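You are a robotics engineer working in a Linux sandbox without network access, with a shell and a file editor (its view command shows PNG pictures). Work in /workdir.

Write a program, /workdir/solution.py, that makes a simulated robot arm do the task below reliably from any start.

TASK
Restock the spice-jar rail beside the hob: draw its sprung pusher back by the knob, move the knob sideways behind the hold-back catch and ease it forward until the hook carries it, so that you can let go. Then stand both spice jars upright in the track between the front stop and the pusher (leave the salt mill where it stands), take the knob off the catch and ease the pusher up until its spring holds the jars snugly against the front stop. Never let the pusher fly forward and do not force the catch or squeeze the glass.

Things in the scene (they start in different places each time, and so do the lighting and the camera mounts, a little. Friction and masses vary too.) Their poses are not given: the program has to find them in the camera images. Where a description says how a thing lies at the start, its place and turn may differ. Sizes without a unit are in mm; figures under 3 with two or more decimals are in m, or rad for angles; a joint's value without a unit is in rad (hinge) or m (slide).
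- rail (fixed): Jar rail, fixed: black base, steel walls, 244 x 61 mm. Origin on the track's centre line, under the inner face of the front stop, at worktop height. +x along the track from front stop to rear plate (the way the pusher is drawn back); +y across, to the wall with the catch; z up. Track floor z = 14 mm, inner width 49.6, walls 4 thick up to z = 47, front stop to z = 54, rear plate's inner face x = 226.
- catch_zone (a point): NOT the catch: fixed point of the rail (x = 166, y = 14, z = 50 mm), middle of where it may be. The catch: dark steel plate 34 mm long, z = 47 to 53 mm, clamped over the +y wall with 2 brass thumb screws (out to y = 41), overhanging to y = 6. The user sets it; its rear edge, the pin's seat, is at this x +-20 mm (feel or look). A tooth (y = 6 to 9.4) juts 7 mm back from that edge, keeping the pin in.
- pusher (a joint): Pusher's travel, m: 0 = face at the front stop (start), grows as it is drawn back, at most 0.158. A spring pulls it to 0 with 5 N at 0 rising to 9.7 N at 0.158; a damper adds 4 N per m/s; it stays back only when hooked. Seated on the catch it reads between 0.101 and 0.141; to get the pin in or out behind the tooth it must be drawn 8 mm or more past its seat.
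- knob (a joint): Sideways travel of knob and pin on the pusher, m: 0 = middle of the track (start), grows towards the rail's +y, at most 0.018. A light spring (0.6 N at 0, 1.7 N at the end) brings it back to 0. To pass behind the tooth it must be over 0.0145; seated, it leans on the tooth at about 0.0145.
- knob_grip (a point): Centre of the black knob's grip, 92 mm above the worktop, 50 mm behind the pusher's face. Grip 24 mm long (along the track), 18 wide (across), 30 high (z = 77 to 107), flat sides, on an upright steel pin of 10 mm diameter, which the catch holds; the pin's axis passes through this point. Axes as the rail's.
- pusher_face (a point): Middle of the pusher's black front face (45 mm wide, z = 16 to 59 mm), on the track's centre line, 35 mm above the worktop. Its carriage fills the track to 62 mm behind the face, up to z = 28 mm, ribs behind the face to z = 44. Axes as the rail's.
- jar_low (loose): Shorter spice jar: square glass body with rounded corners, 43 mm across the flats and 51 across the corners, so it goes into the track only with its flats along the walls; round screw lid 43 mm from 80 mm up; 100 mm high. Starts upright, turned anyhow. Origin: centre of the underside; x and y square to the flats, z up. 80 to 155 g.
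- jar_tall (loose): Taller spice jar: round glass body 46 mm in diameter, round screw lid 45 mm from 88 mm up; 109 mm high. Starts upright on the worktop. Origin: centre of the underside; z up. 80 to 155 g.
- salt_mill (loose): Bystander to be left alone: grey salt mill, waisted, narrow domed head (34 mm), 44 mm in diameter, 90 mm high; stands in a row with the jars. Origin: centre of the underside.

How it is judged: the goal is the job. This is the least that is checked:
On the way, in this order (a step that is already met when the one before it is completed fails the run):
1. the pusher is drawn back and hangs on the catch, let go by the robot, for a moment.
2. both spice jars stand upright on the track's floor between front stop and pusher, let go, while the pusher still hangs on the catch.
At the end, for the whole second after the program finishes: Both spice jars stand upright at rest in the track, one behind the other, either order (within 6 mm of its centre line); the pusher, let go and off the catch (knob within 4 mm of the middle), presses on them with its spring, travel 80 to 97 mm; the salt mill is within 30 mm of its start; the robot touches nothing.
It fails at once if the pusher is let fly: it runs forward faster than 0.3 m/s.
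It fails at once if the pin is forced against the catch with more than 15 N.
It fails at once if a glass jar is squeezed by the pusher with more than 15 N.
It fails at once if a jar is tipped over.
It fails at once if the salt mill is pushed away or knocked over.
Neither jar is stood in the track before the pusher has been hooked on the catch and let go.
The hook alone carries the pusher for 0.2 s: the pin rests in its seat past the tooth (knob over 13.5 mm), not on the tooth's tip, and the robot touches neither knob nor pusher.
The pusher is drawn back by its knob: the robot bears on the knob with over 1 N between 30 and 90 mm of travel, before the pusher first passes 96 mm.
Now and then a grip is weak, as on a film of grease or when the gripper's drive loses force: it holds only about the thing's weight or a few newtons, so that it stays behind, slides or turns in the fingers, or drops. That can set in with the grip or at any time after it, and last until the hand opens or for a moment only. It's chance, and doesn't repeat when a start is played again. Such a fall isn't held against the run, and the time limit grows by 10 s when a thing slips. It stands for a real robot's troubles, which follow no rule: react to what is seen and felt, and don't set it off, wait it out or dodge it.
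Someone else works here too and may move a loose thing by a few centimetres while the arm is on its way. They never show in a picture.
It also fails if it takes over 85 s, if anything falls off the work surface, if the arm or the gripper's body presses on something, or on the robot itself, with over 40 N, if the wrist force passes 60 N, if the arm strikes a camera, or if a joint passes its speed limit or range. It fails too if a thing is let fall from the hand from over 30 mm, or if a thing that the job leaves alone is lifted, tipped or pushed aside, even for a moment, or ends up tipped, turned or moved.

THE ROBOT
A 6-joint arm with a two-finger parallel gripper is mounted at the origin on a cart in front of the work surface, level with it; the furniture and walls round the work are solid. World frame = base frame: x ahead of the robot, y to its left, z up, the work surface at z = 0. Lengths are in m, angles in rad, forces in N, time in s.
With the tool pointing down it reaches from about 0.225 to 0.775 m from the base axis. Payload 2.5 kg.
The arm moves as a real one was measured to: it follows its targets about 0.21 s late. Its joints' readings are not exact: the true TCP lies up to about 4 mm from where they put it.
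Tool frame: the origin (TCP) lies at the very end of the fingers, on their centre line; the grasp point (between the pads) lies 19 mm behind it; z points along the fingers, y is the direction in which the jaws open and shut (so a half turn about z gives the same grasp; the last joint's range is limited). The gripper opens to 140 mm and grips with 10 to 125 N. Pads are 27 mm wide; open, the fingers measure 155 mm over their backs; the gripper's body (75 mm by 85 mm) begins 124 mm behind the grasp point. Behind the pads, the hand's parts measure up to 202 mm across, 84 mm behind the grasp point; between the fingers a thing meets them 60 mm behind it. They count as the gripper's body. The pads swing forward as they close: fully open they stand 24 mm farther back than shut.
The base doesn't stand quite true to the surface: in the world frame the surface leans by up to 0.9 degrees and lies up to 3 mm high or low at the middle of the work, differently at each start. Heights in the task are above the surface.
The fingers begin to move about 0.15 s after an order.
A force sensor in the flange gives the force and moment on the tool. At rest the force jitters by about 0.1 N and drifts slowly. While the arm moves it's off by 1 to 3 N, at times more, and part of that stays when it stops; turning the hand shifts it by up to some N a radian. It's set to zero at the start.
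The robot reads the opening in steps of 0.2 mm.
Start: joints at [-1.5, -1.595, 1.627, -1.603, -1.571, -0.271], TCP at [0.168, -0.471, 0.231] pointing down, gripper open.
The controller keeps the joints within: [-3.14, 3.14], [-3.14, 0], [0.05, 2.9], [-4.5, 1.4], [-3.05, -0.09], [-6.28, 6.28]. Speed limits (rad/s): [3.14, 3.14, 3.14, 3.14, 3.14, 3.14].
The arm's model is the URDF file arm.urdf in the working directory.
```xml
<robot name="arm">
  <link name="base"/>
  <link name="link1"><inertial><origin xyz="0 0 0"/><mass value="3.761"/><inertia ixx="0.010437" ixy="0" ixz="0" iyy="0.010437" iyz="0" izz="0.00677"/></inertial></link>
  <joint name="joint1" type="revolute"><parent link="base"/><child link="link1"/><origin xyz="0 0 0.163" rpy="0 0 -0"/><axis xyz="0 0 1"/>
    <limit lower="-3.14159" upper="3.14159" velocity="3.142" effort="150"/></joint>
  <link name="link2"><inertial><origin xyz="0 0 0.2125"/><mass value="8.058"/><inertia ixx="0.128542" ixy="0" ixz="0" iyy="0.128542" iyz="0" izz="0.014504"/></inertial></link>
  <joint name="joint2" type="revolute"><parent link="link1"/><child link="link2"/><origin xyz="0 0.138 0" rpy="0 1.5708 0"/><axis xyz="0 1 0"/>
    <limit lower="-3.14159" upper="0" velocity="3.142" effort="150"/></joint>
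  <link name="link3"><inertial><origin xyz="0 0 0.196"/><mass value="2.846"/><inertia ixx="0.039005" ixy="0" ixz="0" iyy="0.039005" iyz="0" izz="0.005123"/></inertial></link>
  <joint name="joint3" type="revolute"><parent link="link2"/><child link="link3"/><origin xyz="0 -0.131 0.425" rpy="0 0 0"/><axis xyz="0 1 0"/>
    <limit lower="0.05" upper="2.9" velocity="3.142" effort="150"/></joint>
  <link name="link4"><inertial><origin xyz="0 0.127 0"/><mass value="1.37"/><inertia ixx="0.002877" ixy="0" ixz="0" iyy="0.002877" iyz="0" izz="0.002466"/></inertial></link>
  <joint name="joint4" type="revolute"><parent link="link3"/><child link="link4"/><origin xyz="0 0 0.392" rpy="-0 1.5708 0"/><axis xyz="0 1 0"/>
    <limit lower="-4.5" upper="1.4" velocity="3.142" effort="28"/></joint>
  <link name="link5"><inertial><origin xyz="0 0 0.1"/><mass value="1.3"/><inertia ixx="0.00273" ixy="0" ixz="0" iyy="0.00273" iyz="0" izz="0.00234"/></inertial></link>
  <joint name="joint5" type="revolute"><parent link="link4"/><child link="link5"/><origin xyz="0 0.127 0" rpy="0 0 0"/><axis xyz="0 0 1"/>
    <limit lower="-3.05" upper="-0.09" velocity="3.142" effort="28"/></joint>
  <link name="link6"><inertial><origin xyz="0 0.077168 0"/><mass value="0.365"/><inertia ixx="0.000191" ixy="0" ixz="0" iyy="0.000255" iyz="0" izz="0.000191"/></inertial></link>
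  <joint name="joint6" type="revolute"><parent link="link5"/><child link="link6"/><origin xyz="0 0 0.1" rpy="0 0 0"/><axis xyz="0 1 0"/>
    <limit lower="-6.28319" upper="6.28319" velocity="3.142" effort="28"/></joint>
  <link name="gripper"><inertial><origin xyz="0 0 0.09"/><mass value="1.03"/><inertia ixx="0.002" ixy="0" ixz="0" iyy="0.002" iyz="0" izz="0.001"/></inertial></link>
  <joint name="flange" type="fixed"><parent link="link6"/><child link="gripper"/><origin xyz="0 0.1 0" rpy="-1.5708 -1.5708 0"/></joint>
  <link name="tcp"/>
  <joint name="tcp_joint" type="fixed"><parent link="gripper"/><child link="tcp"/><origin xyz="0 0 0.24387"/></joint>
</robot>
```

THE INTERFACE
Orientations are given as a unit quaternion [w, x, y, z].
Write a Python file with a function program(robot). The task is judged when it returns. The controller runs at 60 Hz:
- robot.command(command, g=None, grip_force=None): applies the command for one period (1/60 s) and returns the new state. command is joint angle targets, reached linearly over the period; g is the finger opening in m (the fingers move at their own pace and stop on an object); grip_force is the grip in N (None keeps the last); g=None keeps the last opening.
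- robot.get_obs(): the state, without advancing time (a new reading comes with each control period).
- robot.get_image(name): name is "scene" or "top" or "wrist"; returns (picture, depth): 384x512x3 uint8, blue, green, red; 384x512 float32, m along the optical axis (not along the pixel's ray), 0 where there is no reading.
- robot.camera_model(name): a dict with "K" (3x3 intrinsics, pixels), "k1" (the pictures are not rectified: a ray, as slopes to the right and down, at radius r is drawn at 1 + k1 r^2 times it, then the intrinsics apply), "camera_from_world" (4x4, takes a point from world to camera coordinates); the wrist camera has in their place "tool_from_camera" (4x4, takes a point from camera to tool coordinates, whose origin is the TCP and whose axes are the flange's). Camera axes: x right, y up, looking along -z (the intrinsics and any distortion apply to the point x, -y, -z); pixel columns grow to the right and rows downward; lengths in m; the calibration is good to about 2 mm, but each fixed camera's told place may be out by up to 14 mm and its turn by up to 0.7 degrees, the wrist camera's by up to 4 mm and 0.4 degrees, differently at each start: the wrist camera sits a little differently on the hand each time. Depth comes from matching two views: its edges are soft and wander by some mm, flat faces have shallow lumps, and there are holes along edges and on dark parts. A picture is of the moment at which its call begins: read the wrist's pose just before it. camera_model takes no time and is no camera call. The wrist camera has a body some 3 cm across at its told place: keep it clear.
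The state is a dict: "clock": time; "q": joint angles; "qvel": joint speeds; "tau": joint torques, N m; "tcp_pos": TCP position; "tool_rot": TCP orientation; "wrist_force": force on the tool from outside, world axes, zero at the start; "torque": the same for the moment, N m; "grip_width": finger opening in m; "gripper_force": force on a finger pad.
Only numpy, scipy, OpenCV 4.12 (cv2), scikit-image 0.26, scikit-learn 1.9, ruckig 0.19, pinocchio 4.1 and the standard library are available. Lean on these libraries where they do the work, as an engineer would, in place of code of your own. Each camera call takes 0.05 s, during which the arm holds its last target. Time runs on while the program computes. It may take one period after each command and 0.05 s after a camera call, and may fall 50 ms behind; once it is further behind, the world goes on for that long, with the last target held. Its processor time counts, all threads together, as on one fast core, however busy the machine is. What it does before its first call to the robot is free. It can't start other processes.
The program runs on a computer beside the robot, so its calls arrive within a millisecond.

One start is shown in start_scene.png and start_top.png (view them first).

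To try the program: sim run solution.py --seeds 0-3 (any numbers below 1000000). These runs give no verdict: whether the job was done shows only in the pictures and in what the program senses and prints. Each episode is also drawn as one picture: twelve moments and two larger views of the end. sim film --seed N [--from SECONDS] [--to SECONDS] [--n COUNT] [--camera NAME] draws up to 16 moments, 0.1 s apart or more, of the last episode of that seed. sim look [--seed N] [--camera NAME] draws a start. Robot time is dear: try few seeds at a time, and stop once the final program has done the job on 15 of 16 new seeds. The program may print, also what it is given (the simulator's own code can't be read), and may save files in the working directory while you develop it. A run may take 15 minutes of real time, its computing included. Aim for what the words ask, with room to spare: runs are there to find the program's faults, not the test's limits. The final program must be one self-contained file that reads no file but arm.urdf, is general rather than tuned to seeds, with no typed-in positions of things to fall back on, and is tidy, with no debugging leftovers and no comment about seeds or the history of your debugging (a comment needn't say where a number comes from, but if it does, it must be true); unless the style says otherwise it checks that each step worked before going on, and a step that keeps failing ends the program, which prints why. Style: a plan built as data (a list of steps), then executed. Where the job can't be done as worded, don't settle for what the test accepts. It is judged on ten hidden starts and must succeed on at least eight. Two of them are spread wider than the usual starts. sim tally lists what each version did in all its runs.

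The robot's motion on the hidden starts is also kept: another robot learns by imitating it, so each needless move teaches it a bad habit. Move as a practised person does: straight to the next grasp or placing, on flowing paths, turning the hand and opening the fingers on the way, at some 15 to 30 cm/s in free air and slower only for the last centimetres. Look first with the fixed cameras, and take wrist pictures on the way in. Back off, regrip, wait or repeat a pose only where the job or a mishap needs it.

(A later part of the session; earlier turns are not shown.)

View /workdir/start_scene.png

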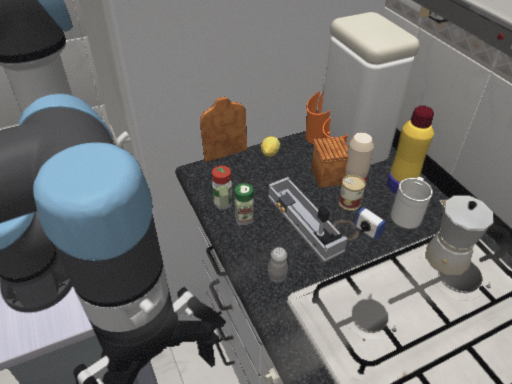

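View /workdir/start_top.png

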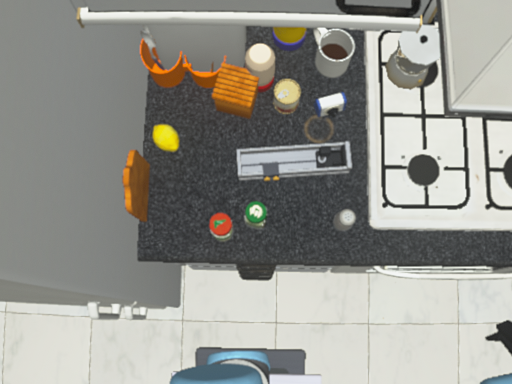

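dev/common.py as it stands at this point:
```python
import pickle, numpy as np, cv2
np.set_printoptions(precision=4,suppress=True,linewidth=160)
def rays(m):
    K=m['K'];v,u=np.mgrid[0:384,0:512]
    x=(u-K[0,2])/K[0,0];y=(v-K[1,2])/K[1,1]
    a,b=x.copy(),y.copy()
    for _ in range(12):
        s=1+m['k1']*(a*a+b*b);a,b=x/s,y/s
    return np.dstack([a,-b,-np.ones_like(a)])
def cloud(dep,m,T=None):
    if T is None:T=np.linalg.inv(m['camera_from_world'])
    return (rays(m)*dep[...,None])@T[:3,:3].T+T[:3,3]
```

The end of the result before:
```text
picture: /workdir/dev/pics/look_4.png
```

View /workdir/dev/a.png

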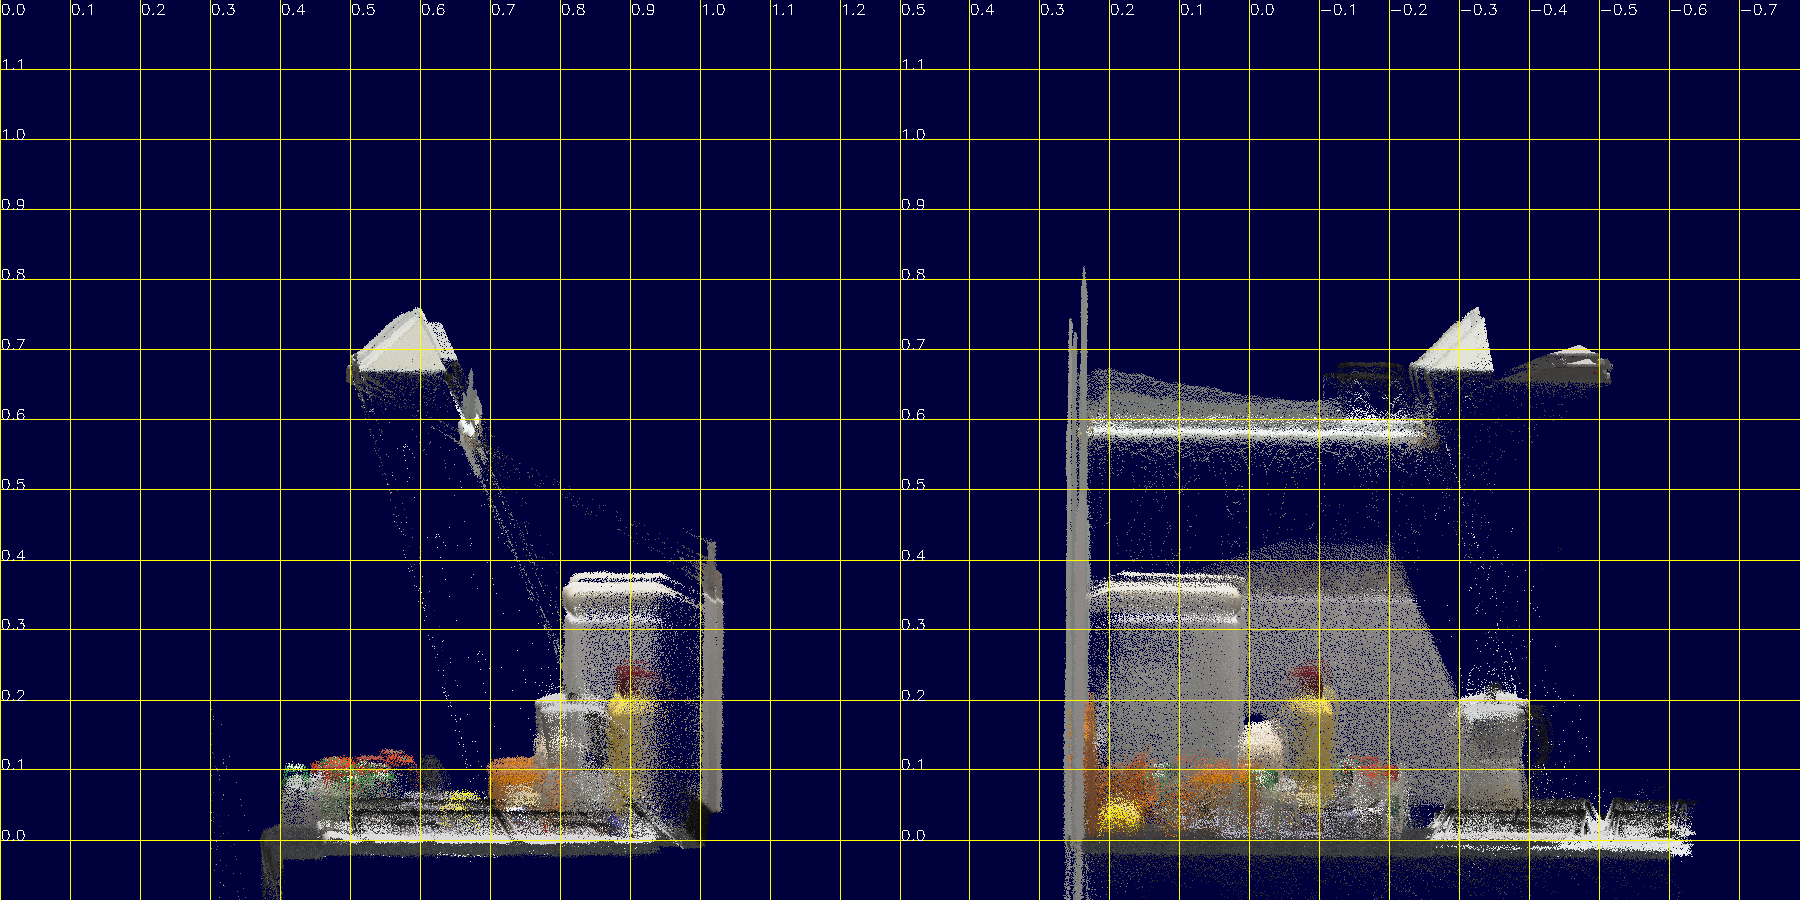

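```bash
cd /workdir/dev; cat > core.py <<'E'
import numpy as np, cv2, pinocchio as pin, ruckig
from scipy import ndimage
cv2.setNumThreads(1)
DT=1/60
class Lens:
    def __init__(s,m):
        s.K,s.k1=m['K'],m['k1']
        v,u=np.mgrid[0:384,0:512].astype(np.float32)
        x=(u-s.K[0,2])/s.K[0,0];y=(v-s.K[1,2])/s.K[1,1]
        rr=np.linspace(0,1.4,400); f=np.interp(np.hypot(x,y),rr*(1+s.k1*rr**2),1/(1+s.k1*rr**2)) if s.k1>-.15 else None
        rr=np.linspace(0,min(1.5,(-1/(3*min(s.k1,-1e-6)))**.5),400); f=np.interp(np.hypot(x,y),rr*(1+s.k1*rr**2),1/(1+s.k1*rr**2))
        s.rays=np.dstack([x*f,-y*f,-np.ones_like(x)]).astype(np.float32)
    def project(s,p):
        a=p[...,0]/-p[...,2];b=p[...,1]/p[...,2];f=1+s.k1*(a*a+b*b)
        return np.stack([s.K[0,0]*a*f+s.K[0,2],s.K[1,1]*b*f+s.K[1,2]],-1)
def fit_plane(P):
    P=P[(np.abs(P[:,2])<.04)]
    h,e=np.histogram(P[:,2],40);c=np.array([0,0,e[h.argmax()]+.001])
    A=np.c_[P[:,:2],np.ones(len(P))]
    for tol in (.012,.008,.005,.004):
        k=np.abs(P[:,2]-A@c)<tol
        c=np.linalg.lstsq(A[k],P[k,2],rcond=None)[0]
    return c
CELL=.003
def rail_height(x,y):
    h=np.zeros_like(x)
    h[(x>-.008)&(x<.234)&(abs(y)<.0295)]=.042
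    h[(x>.002)&(x<.224)&(abs(y)<.022)]=.016
    h[(x>0)&(x<.062)&(abs(y)<.022)]=.03
    h[(x>-.006)&(x<.008)&(abs(y)<.026)]=.055
    h[(abs(x-.05)<.012)&(abs(y)<.009)]=.07
    return h
def survey(im,dep,m):
    L=Lens(m);T=np.linalg.inv(m['camera_from_world']).astype(np.float32)
    P=(L.rays*dep[...,None])@T[:3,:3].T+T[:3,3]
    ok=(dep>0)&(np.hypot(P[...,0],P[...,1])<.8)&(P[...,0]>.25)
    c=fit_plane(P[ok][::3])
    P[...,2]-=P[...,0]*c[0]+P[...,1]*c[1]+c[2]
    Q=P[ok&(P[...,2]<.4)]
    lo=np.array([.25,-.45]);H=np.zeros((190,300),np.float32)
    ij=((Q[:,:2]-lo)/CELL).astype(int);k=(ij>=0).all(1)&(ij<H.shape).all(1)
    np.maximum.at(H,tuple(ij[k].T),Q[k,2])
    H=cv2.medianBlur(H,3)
    Hc=np.minimum(H,.07)
    best=(-1,)
    g=(np.arange(-46,47))*CELL;X,Y=np.meshgrid(g,g,indexing='ij')
    for a in np.radians(np.arange(0,360,5)):
        x=X*np.cos(a)+Y*np.sin(a)+.113;y=-X*np.sin(a)+Y*np.cos(a)
        t=rail_height(x,y).astype(np.float32)
        mk=((abs(x-.113)<.135)&(abs(y)<.045)).astype(np.float32)
        t=(t-t[mk>0].mean())*mk
        num=cv2.matchTemplate(Hc,t,cv2.TM_CCORR)
        s1=cv2.matchTemplate(Hc,mk,cv2.TM_CCORR);s2=cv2.matchTemplate(Hc*Hc,mk,cv2.TM_CCORR)
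        r=num/np.sqrt(np.maximum(s2-s1**2/mk.sum(),.05)*(t**2).sum())
        i=np.unravel_index(r.argmax(),r.shape)
        if r[i]>best[0]:best=(r[i],lo+(np.array(i)+46.5)*CELL-.113*np.array([np.cos(a),np.sin(a)]),a)
    lab,n=ndimage.label(ok&(P[...,2]>.07)&(P[...,2]<.4))
    things=[]
    for k,sl in enumerate(ndimage.find_objects(lab),1):
        mk=lab[sl]==k
        if not 60<mk.sum()<800:continue
        p=P[sl][mk];top=np.percentile(p[:,2],75);t=p[:,2]>top-.008
        col=im[sl][mk][t].astype(float)
        things.append((p[t,:2].mean(0),top,t.sum(),mk.sum(),np.mean((col.max(1)-col.min(1))/(col.max(1)+1))))
    return c,best,things,H
class Kin:
    def __init__(s):
        s.m=pin.buildModelFromUrdf('/workdir/arm.urdf');s.d=s.m.createData();s.f=s.m.getFrameId('tcp')
    def fk(s,q):
        pin.framesForwardKinematics(s.m,s.d,q);return s.d.oMf[s.f].homogeneous.copy()
    def ik(s,q,p,R):
        q=q.copy()
        for _ in range(6):
            T=s.fk(q);e=np.r_[p-T[:3,3],pin.log3(R@T[:3,:3].T)]
            if np.abs(e).max()<1e-6:break
            q+=np.linalg.solve(pin.computeFrameJacobian(s.m,s.d,q,s.f,pin.LOCAL_WORLD_ALIGNED),e)
        return q
def down(a):
    c,s=np.cos(a),np.sin(a);return np.array([[c,s,0],[s,-c,0],[0,0,-1.]])
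E
cat > v4.py <<'E'
from common import *
from core import *
import time
for k in range(6):
    d=pickle.load(open(f'data/g{k}.pkl','rb'))
    (im,dep),m=d['top']
    t=time.time();c,b,th,H=survey(im,dep,m);print(k,time.time()-t,c,b[0],b[1],np.degrees(b[2]))
    for x in th:print('   ',x)
E
python3 v4.py
```

```text
0 0.5037620067596436 [0.0118 0.0073 0.0024] 0.7600579 [ 0.6009 -0.1218] 80.0
    (array([ 0.6064, -0.071 ], dtype=float32), np.float32(0.10380602), np.int64(54), np.int64(99), np.float64(0.03398077616646651))
    (array([ 0.5171, -0.0811], dtype=float32), np.float32(0.10083853), np.int64(251), np.int64(347), np.float64(0.3619524344494529))
    (array([ 0.4807, -0.1767], dtype=float32), np.float32(0.107771024), np.int64(274), np.int64(395), np.float64(0.7413902424703506))
    (array([0.476 , 0.0502], dtype=float32), np.float32(0.08805414), np.int64(139), np.int64(194), np.float64(0.04423094435741858))
    (array([ 0.259, -0.43 ], dtype=float32), np.float32(0.358789), np.int64(91), np.int64(174), np.float64(0.06734713658162682))
1 0.477755069732666 [-0.0086  0.0006 -0.0002] 0.74576336 [ 0.6123 -0.1081] 95.0
    (array([0.7714, 0.2015], dtype=float32), np.float32(0.090401344), np.int64(41), np.int64(71), np.float64(0.9151962495900531))
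    (array([ 0.6045, -0.0579], dtype=float32), np.float32(0.1029387), np.int64(59), np.int64(96), np.float64(0.03808420165908454))
    (array([ 0.5096, -0.1137], dtype=float32), np.float32(0.10074555), np.int64(288), np.int64(403), np.float64(0.41190291599139806))
    (array([0.4651, 0.0662], dtype=float32), np.float32(0.11042713), np.int64(347), np.int64(458), np.float64(0.7561016429785065))
    (array([ 0.4303, -0.0271], dtype=float32), np.float32(0.08960364), np.int64(135), np.int64(194), np.float64(0.08169664246268979))
2 0.49399232864379883 [0.0043 0.0019 0.0039] 0.69956356 [ 0.6219 -0.1758] 80.0
    (array([ 0.6242, -0.1261], dtype=float32), np.float32(0.10393347), np.int64(59), np.int64(107), np.float64(0.03333303417499946))
    (array([0.5718, 0.0871], dtype=float32), np.float32(0.110122174), np.int64(329), np.int64(458), np.float64(0.7442528492437946))
    (array([ 0.4886, -0.1384], dtype=float32), np.float32(0.10017341), np.int64(294), np.int64(397), np.float64(0.3873721010460006))
    (array([0.4786, 0.1326], dtype=float32), np.float32(0.08820278), np.int64(147), np.int64(202), np.float64(0.04146833520064039))
3 0.4834103584289551 [ 0.018  -0.0107 -0.007 ] 0.6565468 [ 0.6077 -0.2161] 85.0
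    (array([0.7776, 0.1736], dtype=float32), np.float32(0.09261573), np.int64(52), np.int64(86), np.float64(0.911975669586921))
    (array([ 0.6128, -0.1657], dtype=float32), np.float32(0.10368212), np.int64(67), np.int64(120), np.float64(0.06013252269753004))
    (array([0.4882, 0.0567], dtype=float32), np.float32(0.11019585), np.int64(311), np.int64(450), np.float64(0.7431472785752078))
    (array([ 0.4531, -0.1991], dtype=float32), np.float32(0.08624051), np.int64(147), np.int64(196), np.float64(0.028524250325409936))
    (array([0.4224, 0.0106], dtype=float32), np.float32(0.10336914), np.int64(255), np.int64(365), np.float64(0.3307165037231928))
4 0.5186688899993896 [-0.003  -0.0064 -0.0065] 0.7031945 [ 0.6159 -0.1278] 80.0
    (array([0.7724, 0.1916], dtype=float32), np.float32(0.09115341), np.int64(56), np.int64(99), np.float64(0.9135692807031747))
    (array([ 0.6219, -0.0771], dtype=float32), np.float32(0.10168713), np.int64(54), np.int64(98), np.float64(0.0524972115827027))
    (array([ 0.5295, -0.1528], dtype=float32), np.float32(0.10828756), np.int64(313), np.int64(455), np.float64(0.7504574473386924))
    (array([0.5438, 0.1364], dtype=float32), np.float32(0.101904094), np.int64(269), np.int64(388), np.float64(0.3772817629957274))
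    (array([ 0.4682, -0.0107], dtype=float32), np.float32(0.08788197), np.int64(139), np.int64(184), np.float64(0.03140457818279049))
    (array([0.2936, 0.2936], dtype=float32), np.float32(0.3028749), np.int64(78), np.int64(292), np.float64(0.051969554946752865))
5 0.5170164108276367 [ 0.006   0.0046 -0.0161] 0.683309 [ 0.6077 -0.1861] 85.0
    (array([ 0.608 , -0.1388], dtype=float32), np.float32(0.10299128), np.int64(55), np.int64(101), np.float64(0.021727685073800792))
    (array([ 0.4981, -0.0151], dtype=float32), np.float32(0.10176159), np.int64(259), np.int64(364), np.float64(0.370857800446917))
    (array([ 0.4838, -0.1882], dtype=float32), np.float32(0.108823515), np.int64(299), np.int64(421), np.float64(0.7350956673955293))
    (array([ 0.4231, -0.0478], dtype=float32), np.float32(0.08985826), np.int64(131), np.int64(182), np.float64(0.0422802211380715))
    (array([0.2948, 0.373 ], dtype=float32), np.float32(0.33522183), np.int64(44), np.int64(152), np.float64(0.07246933750030886))
```

```bash
cd /workdir/dev; cat > ex1_body.py <<'E'
import pickle,os,time
def program(robot):
    K=Kin();o=robot.get_obs();q=o['q'].copy();T=K.fk(q)
    log=[];pics=[]
    mods={n:robot.camera_model(n) for n in ('top','scene','wrist')}
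    def snap(n,tag):
        o=robot.get_obs();im,dep=robot.get_image(n);pics.append((n,tag,o,im,dep));return im,dep
    snap('wrist','start')
    im,dep=snap('top','start')
    c,b,th,H=survey(im,dep,mods['top'])
    st=dict(x=np.r_[T[:3,3],np.arctan2(T[1,0],T[0,0])],q=q)
    def go(x,dur,g=None,shots=(),settle=25):
        x0=st['x'];x=np.array(x,float);n=int(dur*60)
        for i in range(1,n+settle+1):
            s=min(i/n,1);s=s**3*(10-15*s+6*s*s);p=x0+(x-x0)*s
            st['q']=K.ik(st['q'],p[:3],down(p[3]));log.append((st['q'].copy(),p,g,robot.command(st['q'],g)))
            if i in [int(f*n) for f in shots]:snap('wrist','moving')
        st['x']=x
    a=b[2];ex=np.array([np.cos(a),np.sin(a)]);kn=b[1]+.05*ex;yaw=a-np.pi/2
    go([*kn,.16,yaw],2.6,.06,(.6,.7,.8,.9));snap('wrist','knob16');snap('scene','knob16');snap('top','knob16')
    go([*(kn+.08*ex),.135,yaw],.8,.018);snap('wrist','mid');snap('scene','mid')
    go([*(kn-.02*ex),.15,yaw-np.pi/2],1.2,.043);snap('wrist','place');snap('scene','place')
    for t in th:
        if t[2]>200 and t[1]<.12:
            go([*t[0],.17,-np.pi/2],1.3,.075,(.6,.8));snap('wrist','jar');snap('scene','jar');snap('top','jar')
    pickle.dump(dict(log=log,pics=pics,mods=mods,survey=(c,b,th)),open(f'/workdir/dev/data/e{int(b[1][1]*-1e4)}.pkl','wb'))
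E
cat core.py ex1_body.py > ex1.py; cd ..; sim run dev/ex1.py --seeds 0-1; ls dev/data
```

```text
seed 0: ran (11.82 s, 0.08 s of it while the program computed)
  peaks (forces smoothed over 0.04 s; joint_speed as a share of its limit): {'wrist_N': 1.59, 'joint_speed': 0.65}
seed 1: ran (11.82 s, 0.09 s of it while the program computed)
  peaks (forces smoothed over 0.04 s; joint_speed as a share of its limit): {'wrist_N': 1.66, 'joint_speed': 0.65}
seed 0 drawn, picture: /workdir/pics/film_8_0.png
seed 1 drawn, picture: /workdir/pics/film_8_1.png
2 run
e1080.pkl
e1757.pkl
g0.pkl
g1.pkl
g2.pkl
g3.pkl
g4.pkl
g5.pkl
```

```bash
cd /workdir/dev; cat > v5.py <<'E'
from common import *
from core import *
import sys
K=Kin()
d=pickle.load(open('data/e1757.pkl','rb'))
rows=[]
for n,tag,o,im,dep in d['pics']:
    if n=='wrist' and tag!='moving':
        P=cloud(dep,d['mods'][n],K.fk(o['q'])@d['mods'][n]['tool_from_camera'])
        z=cv2.applyColorMap(np.clip((P[...,2]+.02)/.2*255,0,255).astype(np.uint8),cv2.COLORMAP_TURBO);z[dep==0]=0
        rows.append(cv2.resize(np.hstack([im,z]),None,fx=1.9,fy=1.9,interpolation=cv2.INTER_CUBIC))
cv2.imwrite('a.png',np.vstack(rows[1:3]));cv2.imwrite('b.png',np.vstack(rows[3:5]));cv2.imwrite('c.png',np.vstack([rows[0],rows[5]]))
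for i,(q,p,g,o) in enumerate(d['log'][:200:6]):print(round(o['clock'],2),p[:3],o['tcp_pos'],o['wrist_force'],o['grip_width'])
E
python3 v5.py
```

View /workdir/dev/a.png

View /workdir/dev/b.png

View /workdir/dev/c.png

View /workdir/pics/film_8_0.png

```text
0.2 [ 0.1676 -0.4711  0.2312] [ 0.1676 -0.4711  0.2312] [-0.2112 -0.0341 -0.1792] 0.140008
0.3 [ 0.168  -0.4708  0.2311] [ 0.1676 -0.4711  0.2312] [-0.1212 -0.0023 -0.0256] 0.140008
0.4 [ 0.1699 -0.4693  0.2308] [ 0.1678 -0.471   0.2312] [-0.1954 -0.1676 -0.0739] 0.12590400000000002
0.5 [ 0.1745 -0.4659  0.2301] [ 0.1687 -0.4702  0.231 ] [-0.4734 -0.4216 -0.2948] 0.100964
0.6 [ 0.1824 -0.4601  0.2289] [ 0.1714 -0.4683  0.2306] [-1.1722 -0.5667 -0.3949] 0.07602400000000001
0.7 [ 0.194  -0.4515  0.2271] [ 0.1766 -0.4644  0.2298] [-1.9204 -0.4636 -0.0807] 0.060028000000000005
0.8 [ 0.2095 -0.4399  0.2247] [ 0.185  -0.4583  0.2285] [-1.8601 -0.1373 -0.3441] 0.060028000000000005
0.9 [ 0.2289 -0.4255  0.2218] [ 0.197  -0.4495  0.2267] [-2.1641 -0.9227 -0.3272] 0.060028000000000005
1.0 [ 0.252  -0.4083  0.2182] [ 0.2129 -0.438   0.2243] [-1.8521 -0.1663 -0.8202] 0.060028000000000005
1.1 [ 0.2783 -0.3887  0.2142] [ 0.2325 -0.4237  0.2213] [-2.2972 -0.359  -0.3698] 0.060028000000000005
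1.2 [ 0.3074 -0.367   0.2097] [ 0.2557 -0.4069  0.2178] [-1.6845  0.8533 -0.5683] 0.060028000000000005
1.3 [ 0.3387 -0.3438  0.2049] [ 0.282  -0.3877  0.2138] [-4.9945 -0.4922 -0.3032] 0.060028000000000005
1.4 [ 0.3713 -0.3195  0.1999] [ 0.311  -0.3667  0.2094] [-3.9051  1.6653 -0.7119] 0.060028000000000005
1.5 [ 0.4046 -0.2947  0.1947] [ 0.3419 -0.344   0.2046] [-4.0341  1.171  -0.0798] 0.060028000000000005
1.6 [ 0.4378 -0.27    0.1896] [ 0.3741 -0.3203  0.1998] [-4.9498  0.9604  0.3369] 0.060028000000000005
1.7 [ 0.4701 -0.246   0.1847] [ 0.4068 -0.2961  0.1948] [-5.7749 -0.5317 -0.1975] 0.060028000000000005
1.85 [ 0.5007 -0.2232  0.18  ] [ 0.4529 -0.2613  0.1877] [-4.8859 -0.7663 -0.7833] 0.060028000000000005
1.95 [ 0.529  -0.2022  0.1756] [ 0.4774 -0.2426  0.1839] [-5.7265 -1.2819 -0.7662] 0.060028000000000005
2.05 [ 0.5543 -0.1833  0.1717] [ 0.5035 -0.2231  0.1801] [-5.9013 -1.4291  0.2273] 0.060028000000000005
2.2 [ 0.5762 -0.167   0.1684] [ 0.5384 -0.1966  0.1745] [-9.5817 -2.0834  0.0144] 0.060028000000000005
2.3 [ 0.5943 -0.1535  0.1656] [ 0.5576 -0.1821  0.1716] [-8.7016 -1.0141  0.7294] 0.060028000000000005
2.45 [ 0.6085 -0.143   0.1634] [ 0.5845 -0.1617  0.1674] [-8.2299 -1.0611 -0.6002] 0.060028000000000005
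2.55 [ 0.6188 -0.1353  0.1618] [ 0.5972 -0.152   0.1653] [-9.1448 -2.8021 -0.1403] 0.060028000000000005
2.65 [ 0.6255 -0.1303  0.1608] [ 0.6084 -0.1435  0.1636] [-8.6897 -2.9388 -0.1445] 0.060028000000000005
2.8 [ 0.6291 -0.1276  0.1602] [ 0.6205 -0.1342  0.1616] [-8.7249 -3.0906 -0.8261] 0.060028000000000005
2.9 [ 0.6304 -0.1267  0.16  ] [ 0.6251 -0.1307  0.1609] [-8.936  -3.5291  0.0429] 0.060028000000000005
3.0 [ 0.6306 -0.1265  0.16  ] [ 0.628  -0.1284  0.1604] [-9.6087 -3.8327 -0.073 ] 0.060028000000000005
3.1 [ 0.6306 -0.1265  0.16  ] [ 0.6295 -0.1273  0.1601] [-8.982  -2.8585 -0.1784] 0.060028000000000005
3.2 [ 0.6306 -0.1265  0.16  ] [ 0.6302 -0.1268  0.16  ] [-9.5371 -3.7063 -0.2422] 0.060028000000000005
3.3 [ 0.6306 -0.1265  0.16  ] [ 0.6304 -0.1266  0.16  ] [-9.4555 -3.5269 -0.2104] 0.060028000000000005
3.4 [ 0.6306 -0.1265  0.16  ] [ 0.6305 -0.1266  0.16  ] [-9.5953 -3.5832 -0.084 ] 0.060028000000000005
3.65 [ 0.6308 -0.1253  0.1596] [ 0.6306 -0.1265  0.16  ] [-9.7463 -3.475  -0.0559] 0.060028000000000005
3.75 [ 0.632  -0.1184  0.1574] [ 0.6307 -0.126   0.1598] [-9.6951 -3.7713 -0.4817] 0.050052
3.85 [ 0.6344 -0.1049  0.1531] [ 0.6313 -0.1227  0.1588] [-9.4443 -4.5564  0.4553] 0.025112000000000002
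```

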